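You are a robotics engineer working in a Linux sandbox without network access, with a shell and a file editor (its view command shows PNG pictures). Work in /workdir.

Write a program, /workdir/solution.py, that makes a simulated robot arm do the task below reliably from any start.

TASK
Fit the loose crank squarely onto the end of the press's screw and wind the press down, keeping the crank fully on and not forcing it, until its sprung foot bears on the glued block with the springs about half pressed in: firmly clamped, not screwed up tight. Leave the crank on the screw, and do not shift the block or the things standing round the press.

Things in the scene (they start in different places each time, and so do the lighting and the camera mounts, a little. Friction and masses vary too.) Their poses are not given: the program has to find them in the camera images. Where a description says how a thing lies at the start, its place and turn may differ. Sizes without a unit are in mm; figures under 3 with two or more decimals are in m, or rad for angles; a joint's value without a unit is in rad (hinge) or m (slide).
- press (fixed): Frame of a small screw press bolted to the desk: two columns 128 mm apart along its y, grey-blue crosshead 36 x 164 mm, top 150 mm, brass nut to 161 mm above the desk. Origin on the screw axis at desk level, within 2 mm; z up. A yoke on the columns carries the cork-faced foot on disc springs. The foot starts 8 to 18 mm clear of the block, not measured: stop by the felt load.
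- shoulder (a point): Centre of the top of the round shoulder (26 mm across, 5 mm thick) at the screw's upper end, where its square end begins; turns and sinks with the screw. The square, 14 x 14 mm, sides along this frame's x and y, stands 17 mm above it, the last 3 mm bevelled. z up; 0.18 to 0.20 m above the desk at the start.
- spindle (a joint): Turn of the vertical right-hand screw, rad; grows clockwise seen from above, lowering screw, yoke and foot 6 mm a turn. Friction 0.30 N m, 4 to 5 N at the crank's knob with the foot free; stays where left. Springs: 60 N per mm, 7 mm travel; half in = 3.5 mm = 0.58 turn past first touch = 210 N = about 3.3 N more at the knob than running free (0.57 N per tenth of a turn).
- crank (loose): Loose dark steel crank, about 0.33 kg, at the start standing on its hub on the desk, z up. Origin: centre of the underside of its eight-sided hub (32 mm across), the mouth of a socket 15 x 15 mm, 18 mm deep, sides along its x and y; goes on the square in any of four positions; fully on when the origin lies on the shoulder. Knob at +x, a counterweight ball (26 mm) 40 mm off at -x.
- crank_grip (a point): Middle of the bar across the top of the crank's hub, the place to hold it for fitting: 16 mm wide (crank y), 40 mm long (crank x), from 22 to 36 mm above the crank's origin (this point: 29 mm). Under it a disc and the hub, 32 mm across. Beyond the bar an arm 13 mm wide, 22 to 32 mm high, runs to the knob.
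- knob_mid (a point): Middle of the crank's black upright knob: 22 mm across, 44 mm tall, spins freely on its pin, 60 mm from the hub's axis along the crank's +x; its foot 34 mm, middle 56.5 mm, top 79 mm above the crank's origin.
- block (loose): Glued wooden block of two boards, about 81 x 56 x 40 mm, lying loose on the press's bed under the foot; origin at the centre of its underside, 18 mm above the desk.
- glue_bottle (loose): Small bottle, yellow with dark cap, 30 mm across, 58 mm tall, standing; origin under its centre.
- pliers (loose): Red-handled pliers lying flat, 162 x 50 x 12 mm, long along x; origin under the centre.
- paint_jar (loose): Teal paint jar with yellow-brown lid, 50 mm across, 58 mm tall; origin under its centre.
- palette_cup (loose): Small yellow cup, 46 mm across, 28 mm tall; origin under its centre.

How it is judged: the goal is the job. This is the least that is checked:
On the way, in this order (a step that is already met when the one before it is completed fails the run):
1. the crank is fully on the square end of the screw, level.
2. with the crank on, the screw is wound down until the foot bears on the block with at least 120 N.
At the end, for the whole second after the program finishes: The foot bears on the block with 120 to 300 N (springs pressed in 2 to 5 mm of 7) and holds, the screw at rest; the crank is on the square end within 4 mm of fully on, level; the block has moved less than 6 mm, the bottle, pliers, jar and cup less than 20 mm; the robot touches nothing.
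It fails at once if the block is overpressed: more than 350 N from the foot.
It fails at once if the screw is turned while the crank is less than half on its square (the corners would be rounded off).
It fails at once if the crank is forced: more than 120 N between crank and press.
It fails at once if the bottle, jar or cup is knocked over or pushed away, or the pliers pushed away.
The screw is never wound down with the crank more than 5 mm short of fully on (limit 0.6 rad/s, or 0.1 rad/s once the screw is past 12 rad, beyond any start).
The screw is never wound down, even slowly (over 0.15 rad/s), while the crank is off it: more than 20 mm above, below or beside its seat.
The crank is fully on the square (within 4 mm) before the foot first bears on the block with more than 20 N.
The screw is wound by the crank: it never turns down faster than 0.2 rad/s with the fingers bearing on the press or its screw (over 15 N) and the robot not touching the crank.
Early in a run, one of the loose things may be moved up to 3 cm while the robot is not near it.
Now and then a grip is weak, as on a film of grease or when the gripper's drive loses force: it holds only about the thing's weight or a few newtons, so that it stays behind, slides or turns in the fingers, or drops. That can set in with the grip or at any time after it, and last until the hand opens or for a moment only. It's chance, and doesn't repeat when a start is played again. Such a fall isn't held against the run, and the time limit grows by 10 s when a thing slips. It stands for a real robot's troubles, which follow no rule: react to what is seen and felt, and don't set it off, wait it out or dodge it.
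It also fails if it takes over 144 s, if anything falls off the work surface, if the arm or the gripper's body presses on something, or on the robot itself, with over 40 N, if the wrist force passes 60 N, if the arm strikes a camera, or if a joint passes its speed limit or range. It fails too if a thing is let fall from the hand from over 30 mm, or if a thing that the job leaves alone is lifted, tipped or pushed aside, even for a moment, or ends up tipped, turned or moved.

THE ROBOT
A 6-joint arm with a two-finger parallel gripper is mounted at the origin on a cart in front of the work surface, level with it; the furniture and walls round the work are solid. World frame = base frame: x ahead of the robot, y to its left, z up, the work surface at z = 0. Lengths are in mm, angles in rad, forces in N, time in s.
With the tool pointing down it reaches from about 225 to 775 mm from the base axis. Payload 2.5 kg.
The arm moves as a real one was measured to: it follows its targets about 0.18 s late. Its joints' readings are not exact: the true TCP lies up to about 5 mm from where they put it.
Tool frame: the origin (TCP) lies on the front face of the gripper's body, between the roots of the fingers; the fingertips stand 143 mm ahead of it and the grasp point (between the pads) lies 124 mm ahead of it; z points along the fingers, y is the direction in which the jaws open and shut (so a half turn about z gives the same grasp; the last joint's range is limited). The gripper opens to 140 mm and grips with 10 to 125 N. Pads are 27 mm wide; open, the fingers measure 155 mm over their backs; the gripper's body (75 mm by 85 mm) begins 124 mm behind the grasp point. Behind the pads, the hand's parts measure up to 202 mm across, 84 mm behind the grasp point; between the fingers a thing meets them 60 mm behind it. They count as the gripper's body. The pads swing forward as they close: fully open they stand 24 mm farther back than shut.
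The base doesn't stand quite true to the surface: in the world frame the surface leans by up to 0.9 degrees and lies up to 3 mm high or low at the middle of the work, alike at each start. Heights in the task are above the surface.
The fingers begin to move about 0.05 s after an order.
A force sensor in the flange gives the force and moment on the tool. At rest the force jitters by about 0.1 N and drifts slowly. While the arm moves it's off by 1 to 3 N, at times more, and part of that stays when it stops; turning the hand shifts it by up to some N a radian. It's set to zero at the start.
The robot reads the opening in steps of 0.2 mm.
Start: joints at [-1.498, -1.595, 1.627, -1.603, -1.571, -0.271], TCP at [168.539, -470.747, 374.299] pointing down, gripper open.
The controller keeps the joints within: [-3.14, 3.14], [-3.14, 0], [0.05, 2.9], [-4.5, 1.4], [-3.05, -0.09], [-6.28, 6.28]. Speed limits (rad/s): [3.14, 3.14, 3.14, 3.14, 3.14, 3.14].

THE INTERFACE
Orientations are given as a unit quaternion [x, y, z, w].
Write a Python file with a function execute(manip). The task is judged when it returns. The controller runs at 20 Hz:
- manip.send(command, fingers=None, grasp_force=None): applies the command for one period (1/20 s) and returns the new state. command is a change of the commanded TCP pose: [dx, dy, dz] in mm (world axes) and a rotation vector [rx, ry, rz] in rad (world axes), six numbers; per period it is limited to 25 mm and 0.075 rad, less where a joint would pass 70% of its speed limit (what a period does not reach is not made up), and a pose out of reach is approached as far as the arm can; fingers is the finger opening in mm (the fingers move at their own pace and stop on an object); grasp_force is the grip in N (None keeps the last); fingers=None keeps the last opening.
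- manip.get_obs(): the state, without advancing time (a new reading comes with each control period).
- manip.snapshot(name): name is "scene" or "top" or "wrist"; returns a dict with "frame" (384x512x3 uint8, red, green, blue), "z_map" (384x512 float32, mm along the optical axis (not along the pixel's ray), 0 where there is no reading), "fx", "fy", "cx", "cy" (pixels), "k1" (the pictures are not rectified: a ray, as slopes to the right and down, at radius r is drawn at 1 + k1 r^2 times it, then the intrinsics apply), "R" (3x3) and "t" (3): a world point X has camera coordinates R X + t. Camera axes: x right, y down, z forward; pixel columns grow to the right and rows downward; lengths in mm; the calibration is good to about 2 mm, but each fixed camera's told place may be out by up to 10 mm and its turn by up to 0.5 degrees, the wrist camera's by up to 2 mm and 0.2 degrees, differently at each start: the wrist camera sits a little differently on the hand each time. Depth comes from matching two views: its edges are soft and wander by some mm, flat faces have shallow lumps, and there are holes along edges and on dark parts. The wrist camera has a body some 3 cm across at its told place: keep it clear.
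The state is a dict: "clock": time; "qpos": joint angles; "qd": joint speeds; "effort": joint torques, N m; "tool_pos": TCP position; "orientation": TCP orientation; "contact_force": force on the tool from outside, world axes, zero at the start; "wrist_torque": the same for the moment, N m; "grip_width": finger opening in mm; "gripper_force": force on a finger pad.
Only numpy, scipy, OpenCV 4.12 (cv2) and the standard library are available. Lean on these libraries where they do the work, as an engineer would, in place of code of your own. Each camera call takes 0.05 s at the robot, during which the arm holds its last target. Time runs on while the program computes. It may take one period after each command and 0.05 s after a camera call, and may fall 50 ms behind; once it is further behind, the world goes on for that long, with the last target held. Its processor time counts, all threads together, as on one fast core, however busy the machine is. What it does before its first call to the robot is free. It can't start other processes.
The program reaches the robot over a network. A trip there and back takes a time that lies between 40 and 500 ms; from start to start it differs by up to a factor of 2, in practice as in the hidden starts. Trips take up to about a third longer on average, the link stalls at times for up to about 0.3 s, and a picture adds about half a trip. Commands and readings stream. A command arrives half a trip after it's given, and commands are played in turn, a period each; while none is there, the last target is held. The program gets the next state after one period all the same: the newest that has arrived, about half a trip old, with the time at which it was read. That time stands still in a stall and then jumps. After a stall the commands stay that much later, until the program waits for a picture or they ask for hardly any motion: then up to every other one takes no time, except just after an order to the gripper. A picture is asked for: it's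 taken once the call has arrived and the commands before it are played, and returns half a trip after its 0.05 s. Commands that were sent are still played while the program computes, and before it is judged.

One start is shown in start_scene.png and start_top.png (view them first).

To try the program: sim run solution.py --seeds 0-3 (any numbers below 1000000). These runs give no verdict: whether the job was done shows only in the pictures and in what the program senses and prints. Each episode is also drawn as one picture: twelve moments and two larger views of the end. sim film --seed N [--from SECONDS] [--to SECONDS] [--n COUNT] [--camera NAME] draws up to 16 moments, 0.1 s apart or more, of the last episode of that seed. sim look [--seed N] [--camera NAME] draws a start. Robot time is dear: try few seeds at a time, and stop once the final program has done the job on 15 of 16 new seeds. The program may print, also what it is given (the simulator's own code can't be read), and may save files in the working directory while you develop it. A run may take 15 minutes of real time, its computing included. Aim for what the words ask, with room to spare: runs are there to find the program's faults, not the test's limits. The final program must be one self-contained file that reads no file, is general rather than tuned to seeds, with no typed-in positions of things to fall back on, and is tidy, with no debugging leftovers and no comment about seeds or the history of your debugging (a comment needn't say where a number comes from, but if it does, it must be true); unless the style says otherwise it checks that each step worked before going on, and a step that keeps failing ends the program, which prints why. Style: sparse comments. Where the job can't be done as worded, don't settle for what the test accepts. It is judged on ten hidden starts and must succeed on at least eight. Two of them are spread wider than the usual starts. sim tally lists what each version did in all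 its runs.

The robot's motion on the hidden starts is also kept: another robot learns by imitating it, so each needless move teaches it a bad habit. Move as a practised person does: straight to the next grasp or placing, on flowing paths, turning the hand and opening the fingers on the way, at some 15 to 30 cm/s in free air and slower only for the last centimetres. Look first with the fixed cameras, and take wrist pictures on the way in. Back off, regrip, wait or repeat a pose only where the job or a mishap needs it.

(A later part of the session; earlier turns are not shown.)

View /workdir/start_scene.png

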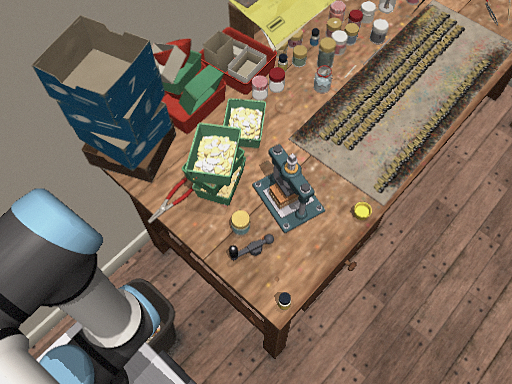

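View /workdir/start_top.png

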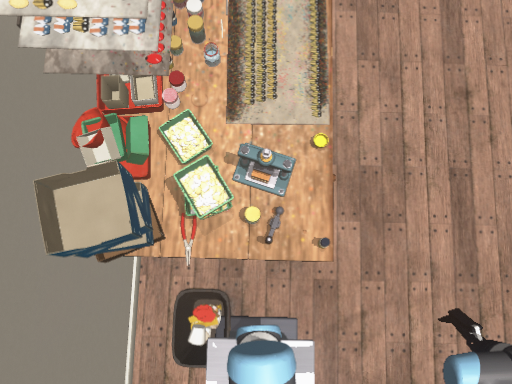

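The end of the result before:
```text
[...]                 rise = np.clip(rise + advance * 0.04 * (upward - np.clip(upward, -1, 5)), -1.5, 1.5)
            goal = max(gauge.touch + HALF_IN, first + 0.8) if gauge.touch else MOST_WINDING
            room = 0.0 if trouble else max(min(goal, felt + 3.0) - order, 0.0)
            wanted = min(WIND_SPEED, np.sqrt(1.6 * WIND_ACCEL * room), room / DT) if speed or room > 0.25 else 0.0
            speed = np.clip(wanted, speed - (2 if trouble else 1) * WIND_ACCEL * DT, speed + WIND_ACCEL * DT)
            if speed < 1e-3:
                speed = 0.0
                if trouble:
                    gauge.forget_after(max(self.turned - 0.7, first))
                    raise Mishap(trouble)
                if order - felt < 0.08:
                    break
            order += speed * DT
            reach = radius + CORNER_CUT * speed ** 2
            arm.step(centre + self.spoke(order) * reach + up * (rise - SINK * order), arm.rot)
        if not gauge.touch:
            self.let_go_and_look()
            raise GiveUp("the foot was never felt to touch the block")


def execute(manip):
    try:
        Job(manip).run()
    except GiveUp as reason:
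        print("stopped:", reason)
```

```bash
cd /workdir; sim tally | tail -40; ls -t | head -30; sed -n 368,662p solution.py
```

```text
versions 1-9: 39 runs
version 10, verb.py: 1 runs, on seeds 106; peak wrist force 21 N, highest fall 0 mm, largest shift of a thing to be left alone 0 mm
version 11, solution.py: 17 runs, on seeds 106,200-215; peak wrist force 59 N, highest fall 0 mm, largest shift of a thing to be left alone 0 mm
version 12, slid.py: 2 runs, on seeds 211-212; peak wrist force 57 N, highest fall 0 mm, largest shift of a thing to be left alone 0 mm
version 13, slid.py: 2 runs, on seeds 211-212; peak wrist force 35 N, highest fall 0 mm, largest shift of a thing to be left alone 0 mm
version 14, solution.py: 8 runs, on seeds 300-307; peak wrist force 69 N, highest fall 0 mm, largest shift of a thing to be left alone 0 mm
version 15, solution.py: 8 runs, on seeds 400-407; peak wrist force 65 N, highest fall 0 mm, largest shift of a thing to be left alone 0 mm
version 16, verb.py: 2 runs, on seeds 405-406; peak wrist force 66 N, highest fall 0 mm, largest shift of a thing to be left alone 0 mm
version 17, solution.py: 4 runs, on seeds 303-304,405-406; peak wrist force 14 N, highest fall 0 mm, largest shift of a thing to be left alone 0 mm
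version 18, solution.py: 16 runs, on seeds 500-515; peak wrist force 62 N, highest fall 0 mm, largest shift of a thing to be left alone 0 mm
version 19, verb.py: 2 runs, on seeds 303,512; peak wrist force 19 N, highest fall 0 mm, largest shift of a thing to be left alone 0 mm
version 20, drop.py: 1 runs, on seeds 6; peak wrist force 10 N, highest fall 0 mm, largest shift of a thing to be left alone 0 mm
version 21, solution.py as it stands: 16 runs, on seeds 600-615; peak wrist force 18 N, highest fall 0 mm, largest shift of a thing to be left alone 0 mm
pics
data
drop.py
solution.py
verb.py
t12.py
t11.py
t10.py
old2.py
t9.py
t8.py
old1.py
slid.py
t7.py
t6.py
t5.py
block.py
slipB.py
slipA.py
t4.py
looks.txt
t3.py
t2.py
v11.py
v10.py
t1.py
dev.py
v9.py
v8.py
per.py
    clear_of_fingers = y < np.where(x > 27, 14 + 55 * abs(expected.rot.apply(Z)[1]), 4.5)
    p = p[(p[:, 2] > 50) & (p[:, 2] < 195) & (x < 95) & clear_of_fingers]
    if len(p) < 100:
        return None
    pinch = Pose(Z * (TIP - 5), Rot.identity())
    relative = compose(inverse(pinch), expected)
    guesses = [compose(Pose(pinch.pos + shift * X - drop * Z, Rot.from_rotvec(Y * pitch)), relative)
               for pitch in np.radians(range(-48, 49, 8)) for shift in (-8, 0, 8) for drop in (0, -6)]
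    guess = best_guess(p, guesses)
    held, score = fit_crank(p, guess, [X, Y])
    if abs(held.rot.apply(Z)[1] - guess.rot.apply(Z)[1]) < np.radians(4):  # a slight roll is within the depth's noise
        held, score = fit_crank(p, guess, [Y])
    return held if score > 0.6 else None


def square_turn(view, middle, guess):
    """The square's turn, from the commonest edge direction along its four bevels."""
    step = 0.25
    y, x = np.mgrid[-12:12.01:step, -12:12.01:step]
    patch = view.sample(middle + np.dstack([x, y, 0 * x]) @ about_z(guess).as_matrix().T)
    gy, gx = np.gradient(cv2.GaussianBlur(np.log(patch + 5), (0, 0), 0.5 / step), step)
    sides = [(abs(abs(r) - 6.7) < 2.6) & (abs(s) < 5) for r, s in ((x, y), (y, x))]
    normal, tangent = np.r_[gx[sides[0]], gy[sides[1]]], np.r_[gy[sides[0]], -gx[sides[1]]]
    angle, strength = wrap(np.arctan2(tangent, normal), np.pi), np.hypot(normal, tangent) + 1e-6
    spread = np.hypot(np.radians(4), 0.002 / strength)
    weight = strength ** 2 / (strength ** 2 + 0.02 ** 2) / spread
    turns = np.radians(np.arange(-15, 15.1, 0.2))
    votes = (weight * np.exp(-0.5 * ((angle - turns[:, None]) / spread) ** 2)).sum(1)
    return guess + turns[votes.argmax()]


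def square_offset(view, square):
    """Where the middle of the four dark bevel lines lies from the given pose of the square's top."""
    out, along = np.meshgrid(np.arange(2, 11.5, 0.1), np.arange(-4.5, 4.6, 0.75))
    offset = np.zeros(3)
    for quarter in range(4):
        side = Pose(square.pos, square.rot * about_z(quarter * np.pi / 2))
        strip = view.sample(side.pos + np.dstack([out, along, 0 * out]) @ side.rot.as_matrix().T)
        ridge = gaussian_filter1d(np.log(strip + 5).mean(0), 6, order=2, mode="nearest")
        line = out[0, np.argmax(np.where(abs(out[0] - 6.6) < 2, ridge, -np.inf))]
        eye = local(side, view.eye)
        wall_in_view = 14 * max(eye[0] - 7, 0) / eye[2]
        offset += side.rot.apply(X) * (line - 0.3 * wall_in_view) / 2
    return offset


def measure_screw(view, desk, near):
    """Pose of the screw's shoulder, from a wrist picture taken nearly overhead. None if unclear."""
    height = desk.height(view.points)
    zone = view.valid & (height < 226) & (np.hypot(*np.moveaxis(view.points - near, -1, 0)[:2]) < 48)

    def outline(floor):
        mask = cv2.morphologyEx((zone & (height > floor)).astype(np.uint8), cv2.MORPH_OPEN, np.ones((3, 3)))
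        contours = cv2.findContours(mask, cv2.RETR_EXTERNAL, cv2.CHAIN_APPROX_SIMPLE)[0]
        if contours:
            cv2.fillConvexPoly(mask, cv2.convexHull(max(contours, key=cv2.contourArea)), 2)
        return mask == 2

    def on_plane(mask, plane):
        rays = view.rays[mask]
        return view.eye + rays * ((plane - desk.height(view.eye)) / (rays @ desk.up))[:, None]

    heights = height[outline(172) & zone]
    if len(heights) < 200:
        return None
    top = np.median(heights[heights > np.percentile(heights, 88) - 4])
    square = on_plane(outline(top - SQUARE_HEIGHT / 2), top - 3)
    disc = on_plane(outline(top - SQUARE_HEIGHT - 9), top - SQUARE_HEIGHT - 2)
    side, diameter = np.sqrt(6 * square[:, :2].var(0).sum()), np.sqrt(8 * disc[:, :2].var(0).sum())
    apart = np.linalg.norm((square.mean(0) - disc.mean(0))[:2])
    if not (abs(side - 14) < 2.5 and abs(diameter - 26) < 3.5 and apart < 2.5):
        return None
    middle = desk.above((square.mean(0) + disc.mean(0)) / 2, top - 2)
    spokes = (square - square.mean(0))[:, :2] @ [1, 1j]
    rot = desk.upright(square_turn(view, middle, np.angle(-(spokes ** 4).sum()) / 4))
    middle += square_offset(view, Pose(middle, rot)) / 2  # depth and colour count alike
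    return Pose(desk.above(middle, top - SQUARE_HEIGHT), rot)


def measure_on_screw(view, desk, seat):
    """The crank's pose if it sits on or over the screw's end, else None."""
    p = view.points[view.valid]
    p = p[(abs(p - seat - 55 * Z) < [85, 85, 50]).all(1)]
    p = p[local(view.hand, p)[:, 2] > TIP + 8]
    if len(p) < 100:
        return None
    guesses = [Pose(seat + lift * desk.up, desk.upright(turn))
               for turn in np.radians(range(0, 360, 8)) for lift in (0, 8, 16)]
    crank, score = fit_crank(p, best_guess(p, guesses), [X, Y, Z])
    return crank if score > 0.55 else None


class LoadGauge:
    """Finds first touch as the knee in the knob's load over the screw's turn."""

    def __init__(self):
        self.samples = []
        self.touch = None
        self.extra = 0.0

    def add(self, turn, load):
        if not self.samples or turn > self.samples[-1][0] + 0.02:
            self.samples.append((turn, load))
            self.fit()

    def forget_after(self, turn):
        self.samples = [s for s in self.samples if s[0] < turn]
        self.fit()

    def fit(self):
        self.touch, self.extra = None, 0.0
        if len(self.samples) < 30:
            return
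        turns, loads = np.array(self.samples).T
        knees = np.arange(max(turns[0] + 5.5, turns[-1] - 6.5), turns[-1] - 0.1, 0.05)
        if not len(knees):
            return
        # Running free, the reading is a constant plus a once-a-turn swing from the sensor's offset.
        free = np.linalg.qr(np.c_[np.ones_like(turns), np.cos(turns), np.sin(turns)])[0]
        columns = np.c_[median_filter(loads, 5, mode="nearest"), np.maximum(turns[:, None] - knees, 0)]
        columns -= free @ (free.T @ columns)
        rest, ramps = columns[:, :1], columns[:, 1:]
        prior = 0.3
        slopes = ((ramps * rest).sum(0) + prior * LOAD_SLOPE) / ((ramps ** 2).sum(0) + prior)
        best = np.argmin(((rest - ramps * slopes) ** 2).sum(0) + prior * (slopes - LOAD_SLOPE) ** 2)
        self.extra = slopes[best] * (turns[-1] - knees[best])
        if self.extra > 0.6 and slopes[best] > 0.45:
            self.touch = knees[best]


# ---------------------------------------------------------------- motion

class Arm:
    """Streams poses to the robot and keeps the newest readings."""

    def __init__(self, manip):
        self.manip = manip
        self.state = manip.get_obs()
        self.pos, self.rot = self.measured()
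        self.recent = deque([self.state], maxlen=6)
        self.velocity = np.zeros(3)

    @property
    def width(self):
        return self.state["grip_width"]

    def measured(self):
        return Pose(np.array(self.state["tool_pos"], float), Rot.from_quat(self.state["orientation"]))

    def mean(self, key):
        return np.mean([state[key] for state in self.recent], axis=0)

    def step(self, pos, rot, fingers=None, force=None):
        self.state = self.manip.send(np.r_[pos - self.pos, (rot * self.rot.inv()).as_rotvec()], fingers, force)
        self.recent.append(self.state)
        self.velocity = pos - self.pos
        self.pos, self.rot = pos, rot

    def look(self, camera):
        view = View(self.manip.snapshot(camera))
        self.state = self.manip.get_obs()
        return view

    def hold(self, periods, fingers=None, force=None):
        for _ in range(periods):
            self.step(self.pos, self.rot, fingers, force)

    def brake(self):
        while np.linalg.norm(self.velocity) > 1:
            self.step(self.pos + 0.55 * self.velocity, self.rot)

    def glide(self, controls, rot=None, speed=260.0, turning=(0.0, 0.9), fingers=None, watch=None):
        """Follow a Bezier curve to the last control point, turning during the given share of the time."""
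        curve = BPoly(np.array([self.pos, *controls])[:, None], [0, 1])(np.linspace(0, 1, 100))
        length = np.r_[0, np.cumsum(np.linalg.norm(np.diff(curve, axis=0), axis=1))]
        start = self.rot
        turn = np.zeros(3) if rot is None else (rot * start.inv()).as_rotvec()
        if abs(self.state["qpos"][5] - turn[2]) > 5.4 and abs(turn[2]) > 1:
            turn = turn * (1 - 2 * np.pi / np.linalg.norm(turn))  # the long way round spares the last joint
        ramp = min(0.55, 0.25 + length[-1] / 300)
        duration = max(length[-1] / speed + ramp, np.linalg.norm(turn) / 1.05 / np.ptp(turning))
        count = int(duration / DT) + 1
        travel = np.cumsum(tukey(count + 2, min(1, 2 * ramp / duration))[1:-1])
        swing = np.cumsum(tukey(100, 0.5))
        swing = np.interp(np.arange(1, count + 1) / count, np.linspace(*turning, 100), swing / swing[-1])
        for s, share in zip(travel / travel[-1] * length[-1], swing):
            pos = np.array([np.interp(s, length, axis) for axis in curve.T])
            self.step(pos, Rot.from_rotvec(turn * share) * start, fingers)
            fingers = None
            if watch:
                watch()

    def close(self, force):
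        """Close the fingers and wait until they are felt to stop; returns the opening."""
        before = self.width
        self.hold(1, 0.0, force)
        for _ in range(40):
            self.hold(1)
            past = [s for s in self.recent if s["clock"] < self.state["clock"] - 0.06]
            if past and self.width < before - 2 and abs(past[-1]["grip_width"] - self.width) < 0.5:
                break
        return self.width


# ---------------------------------------------------------------- the job

class Job:
    def __init__(self, manip):
        self.arm = Arm(manip)
        self.camera_error = np.zeros(3)
        self.desk = self.press = self.shoulder = self.plan = None
        self.clutter = np.empty((0, 3))
        self.gauge = LoadGauge()
        self.zero_turn = self.turned = 0.0

    def run(self):
        crank = self.survey()
        crank = self.fit_crank_on(crank)
        self.wind_down(crank)

    def wrist_view(self, calibrate=False):
        view = self.arm.look("wrist")
        if calibrate:
            self.camera_error = camera_error(view, self.arm.width)
        view.shift(-view.hand.rot.apply(self.camera_error))
        return view

    def tilt(self, crank):
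        return np.degrees(np.arccos(np.clip(crank.rot.apply(Z) @ self.desk.up, -1, 1)))

    def survey(self):
        """Rough places of the press and the crank from the fixed cameras."""
        for camera in ("top", "scene"):
            view = self.arm.look(camera)
            view.shift(Z * Desk(view).height(WORK_CENTRE))  # the desk's level is surer than the camera's place
            self.desk = Desk(view)
            self.press = self.press or find_press(view, self.desk)
            if self.press:
                crank = spot_standing(loose_steel(view, self.desk, self.press), self.desk, WORK_CENTRE, WORK_REACH)
                if crank:
                    self.plan = DeskPlan(view, self.desk, crank)
                    return crank
        raise GiveUp("the fixed cameras do not show the " + ("crank" if self.press else "press"))

    def fit_crank_on(self, crank):
        """Get the crank fully onto the screw; returns its pose there."""
        for attempt in range(6):
            try:
                if self.desk.height(crank.pos) < 150:
                    facing = heading(self.arm.rot) if attempt else bearing(self.press.pos - crank.pos)
                    crank = self.approach(crank, facing)
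                if self.tilt(crank) < 45:
                    return self.place(self.pick(crank))
                crank = self.stand_up(crank)
            except Mishap as mishap:
                print("mishap:", mishap)
                crank = self.search(crank)
                if self.is_seated(crank):
                    return crank
        raise GiveUp("the crank could not be fitted")

    def grip_pose(self, crank, facing):
        """The hand on the bar, its camera toward the given bearing, or on a toppled crank's knob.

        The hand is rolled sideways just as far as it takes to clear what stands beside the crank.
        """
        x, y, z = crank.rot.as_matrix().T
        grips = []
        for roll in np.radians([0, 3, -3, 6, -6, 9, -9, 12, -12, 15, -15]):
            if self.tilt(crank) < 45:
                rolled = Rot.from_rotvec(x * roll)
                edge = -16 * np.sign(roll) * y  # rolling about the hub's edge keeps the low fingertip off the disc
                front, down = x * np.copysign(1, np.cos(bearing(x) - facing)), rolled.apply(-z)
                pos = crank.pos + edge + rolled.apply(z * BAR_GRIP - edge)
            else:
                front, down = z, Rot.from_rotvec(z * roll).apply(-y * np.copysign(1, y @ self.desk.up))
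                pos = crank.pos + crank.rot.apply(PINCH) - down * (PINCH_REACH + 14 * abs(roll))
            grips.append(Pose(pos, Rot.from_matrix(np.c_[front, np.cross(down, front), down])))
            if hand_room(grips[-1], self.clutter) > 7:
                return grips[-1]
        return max(grips, key=lambda grip: hand_room(grip, self.clutter))

    def approach(self, crank, facing):
        """Fly to just over the crank and measure it; hard by anything tall, look from higher up first."""
        def room(look, points):
            return hand_room(self.viewpoint(crank, facing, look), points)

        look = max(CLOSE_LOOKS, key=lambda look: min(room(look, self.plan.tall), 40))
        if room(look, self.plan.tall) < 40:
            crank = self.look_at(crank, facing, HIGH_LOOK)
            facing = heading(self.arm.rot)
            look = max(CLOSE_LOOKS, key=lambda look: min(room(look, self.plan.tall) + 15, room(look, self.clutter), 15))
            if room(look, self.clutter) < 4:
                return crank
        return self.look_at(crank, facing, look)
```

View /workdir/pics/film_118_615.png

View /workdir/pics/film_118_613.png

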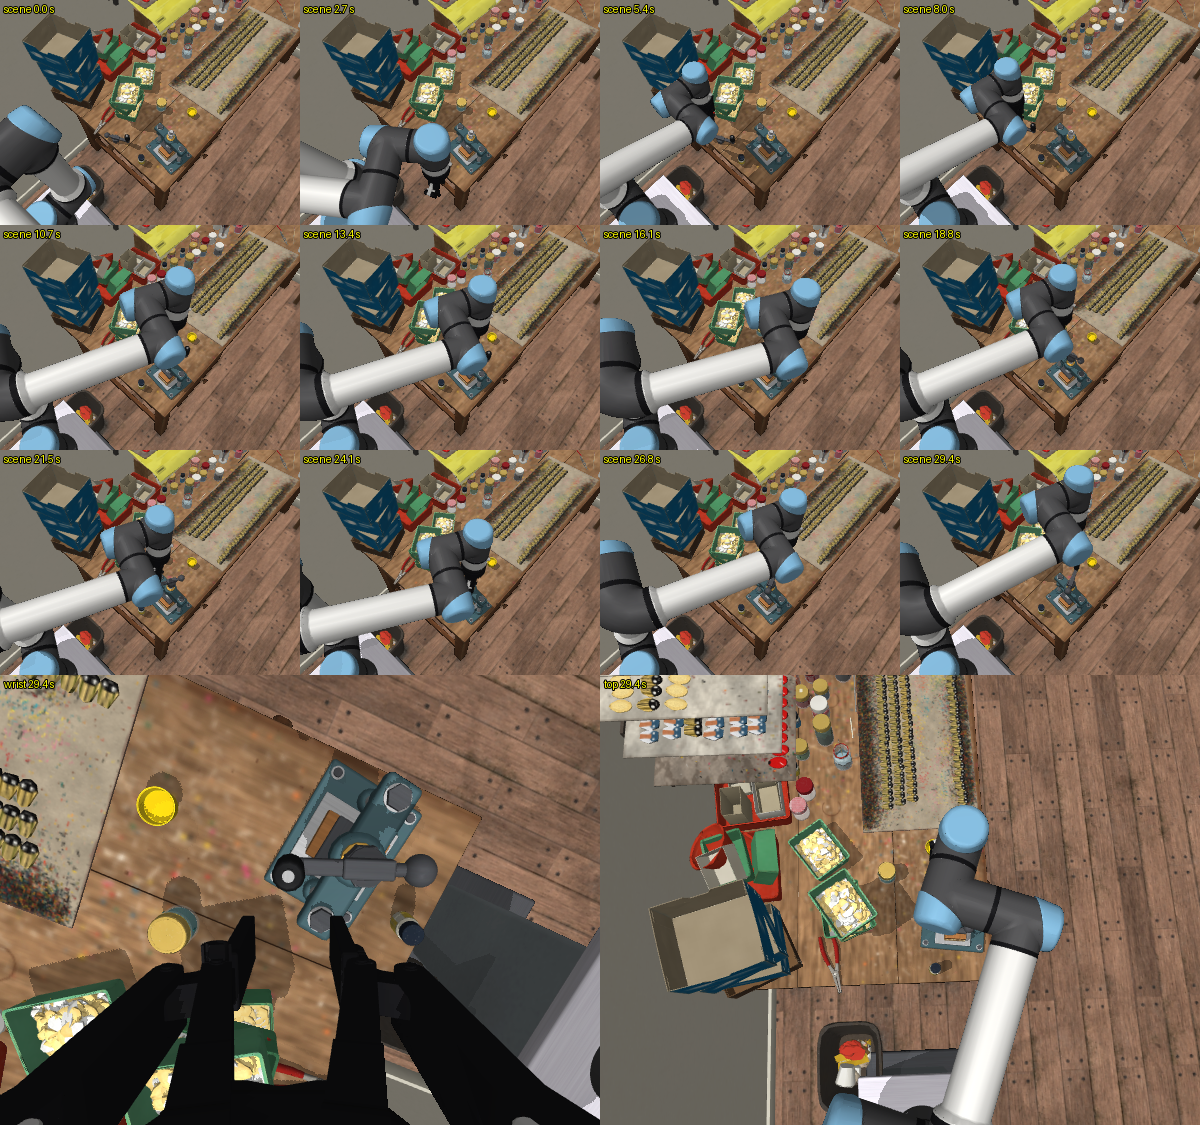

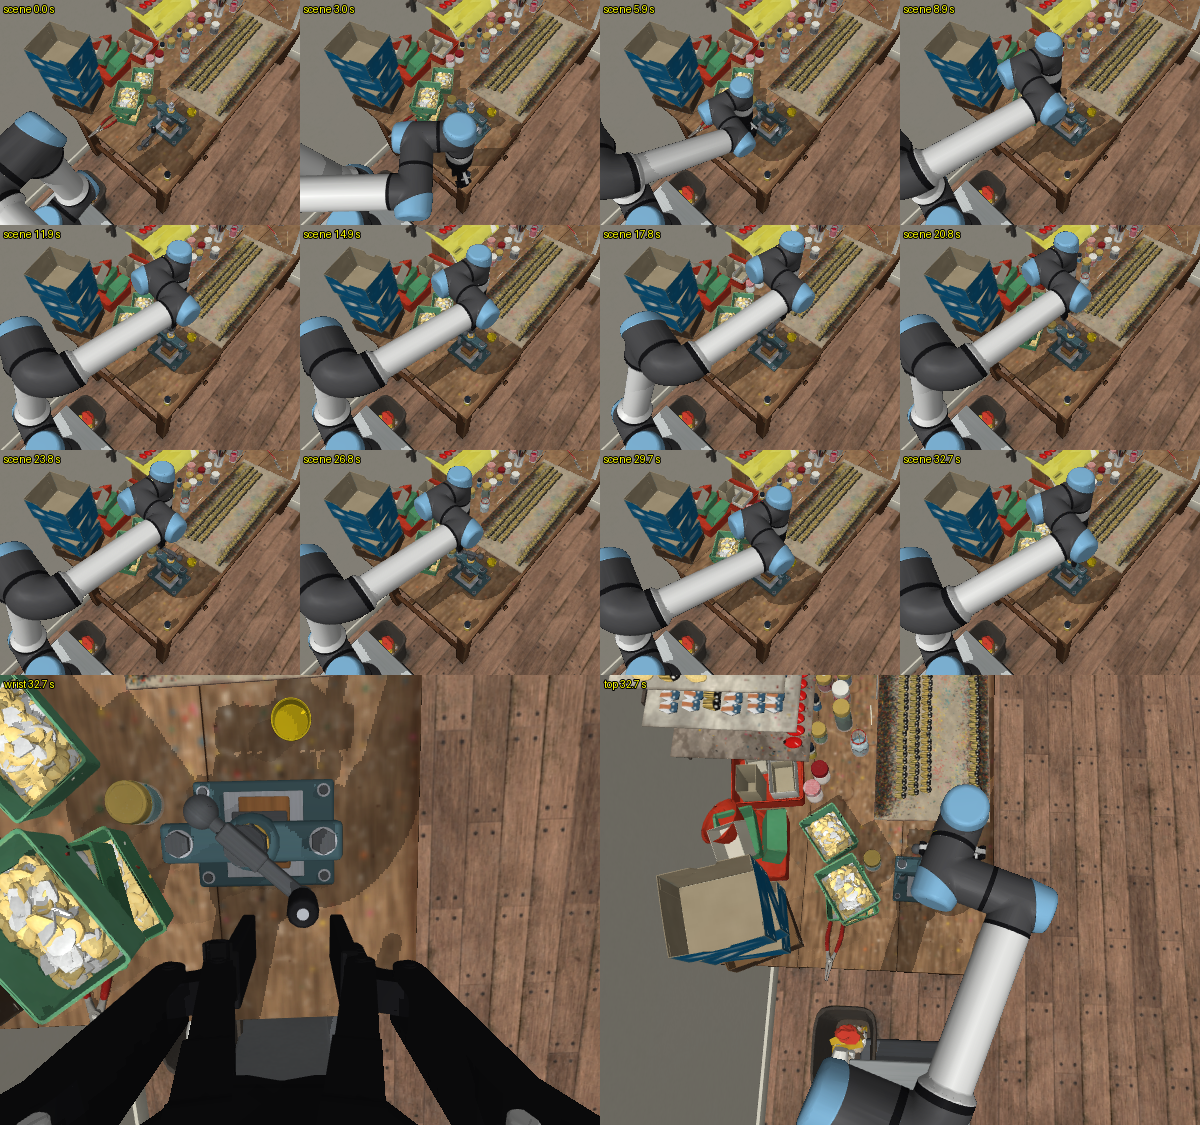

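```bash
cd /workdir; python3 - <<'E'
import cv2,glob,numpy as np
fs=sorted(glob.glob('pics/film_110_6*.png'))+sorted(glob.glob('pics/film_118_6*.png'))
t=[]
for f in fs:
    im=cv2.imread(f)[675:1125,0:600]
    im=cv2.resize(im,(440,330),interpolation=cv2.INTER_AREA)
    cv2.putText(im,f[-7:-4],(370,322),0,0.8,(255,255,255),2)
    t.append(im)
cv2.imwrite('pics/ends.png',np.vstack([np.hstack(t[i:i+4]) for i in range(0,16,4)]))
E
python3 -m pyflakes solution.py 2>&1 | head; grep -n -i -e seed -e "open(" -e debug solution.py; grep -n "print(" solution.py; wc -l solution.py
```

View /workdir/pics/ends.png

```text
623:                print("mishap:", mishap)
785:                print("mishap: no clear sight of the", "screw" if in_hand else "crank in the hand")
796:            print("mishap: the socket butted against the square")
857:                print("mishap:", mishap)
865:                print(f"clamped {(self.turned - gauge.touch) / (2 * np.pi):.2f} turn past first touch, "
935:        print("stopped:", reason)
935 solution.py
```

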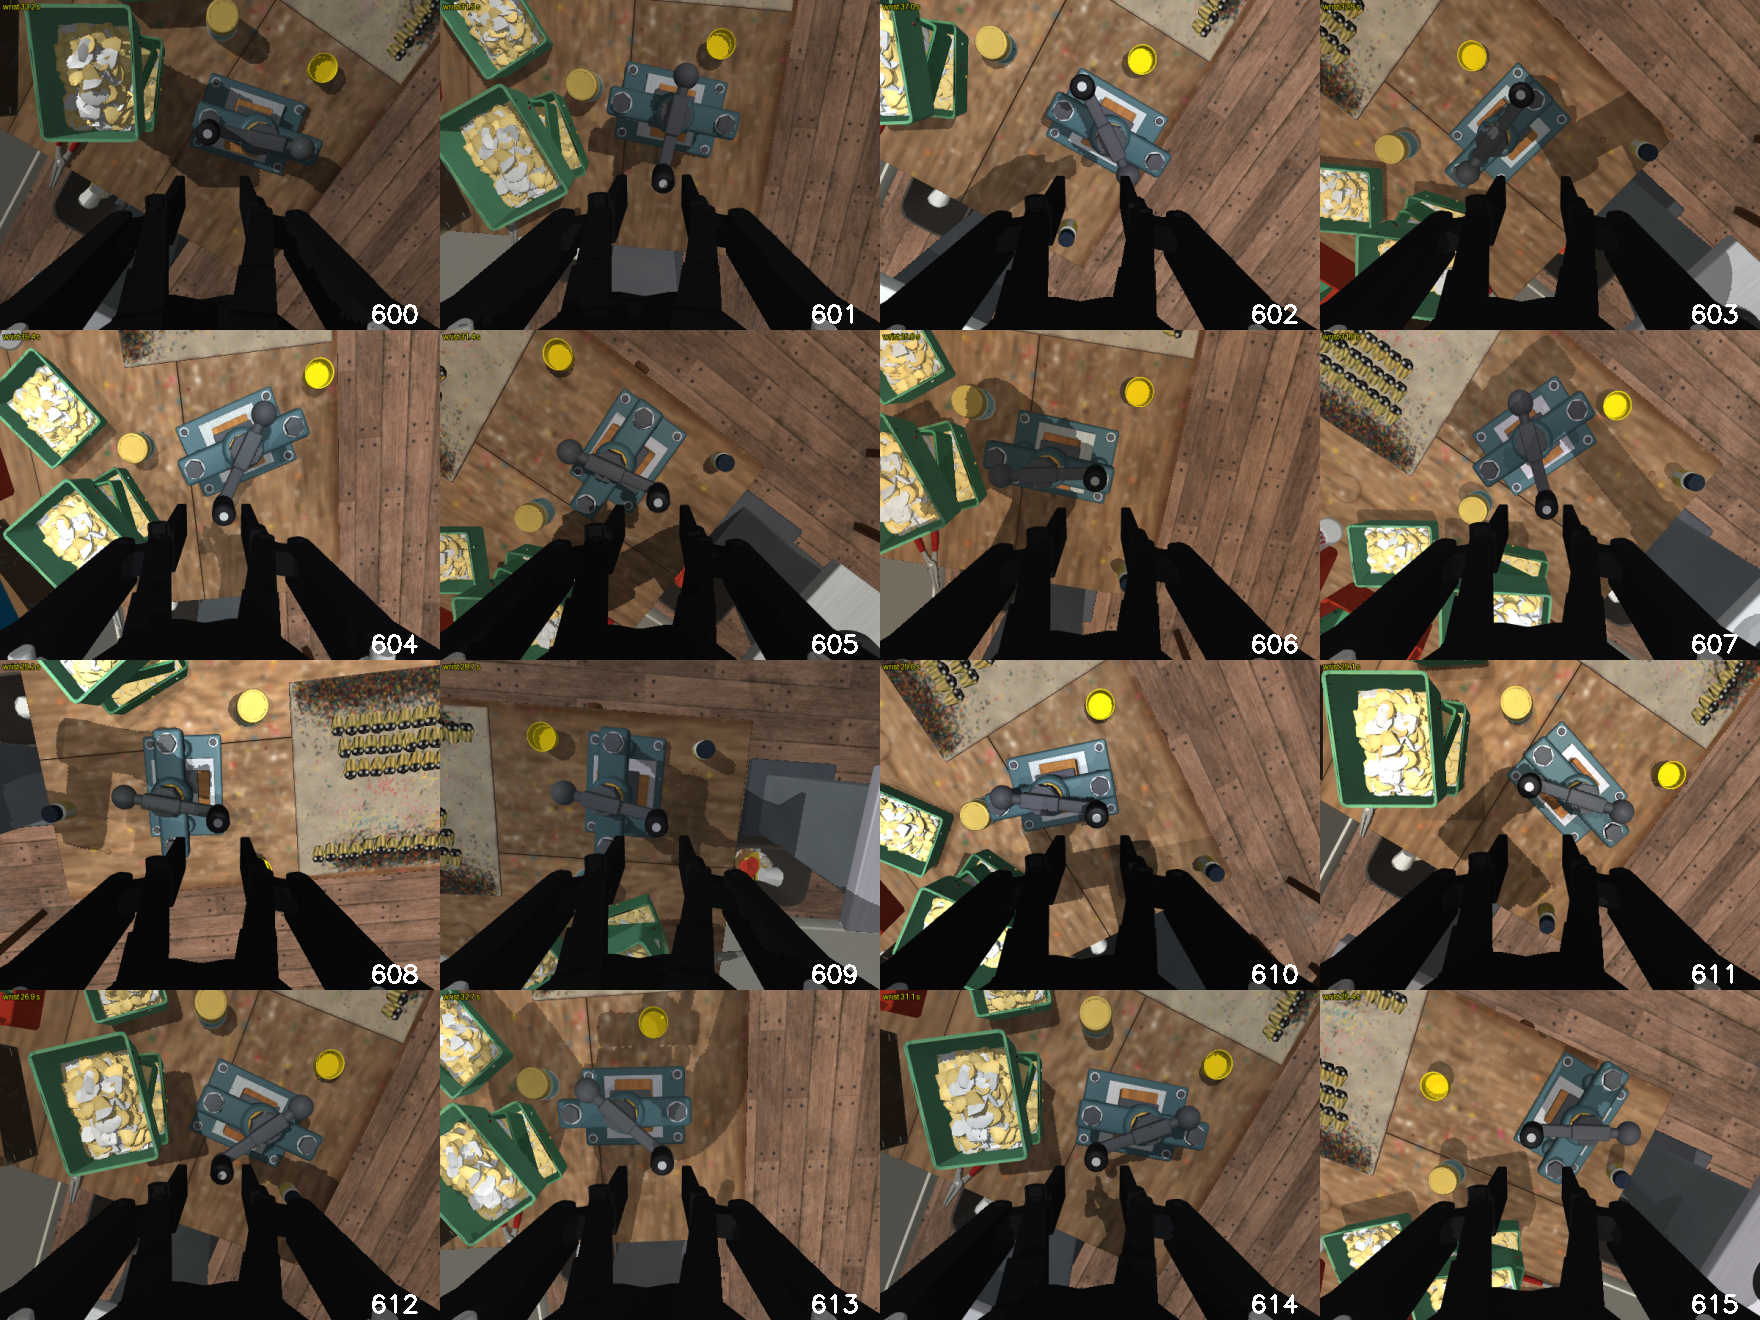

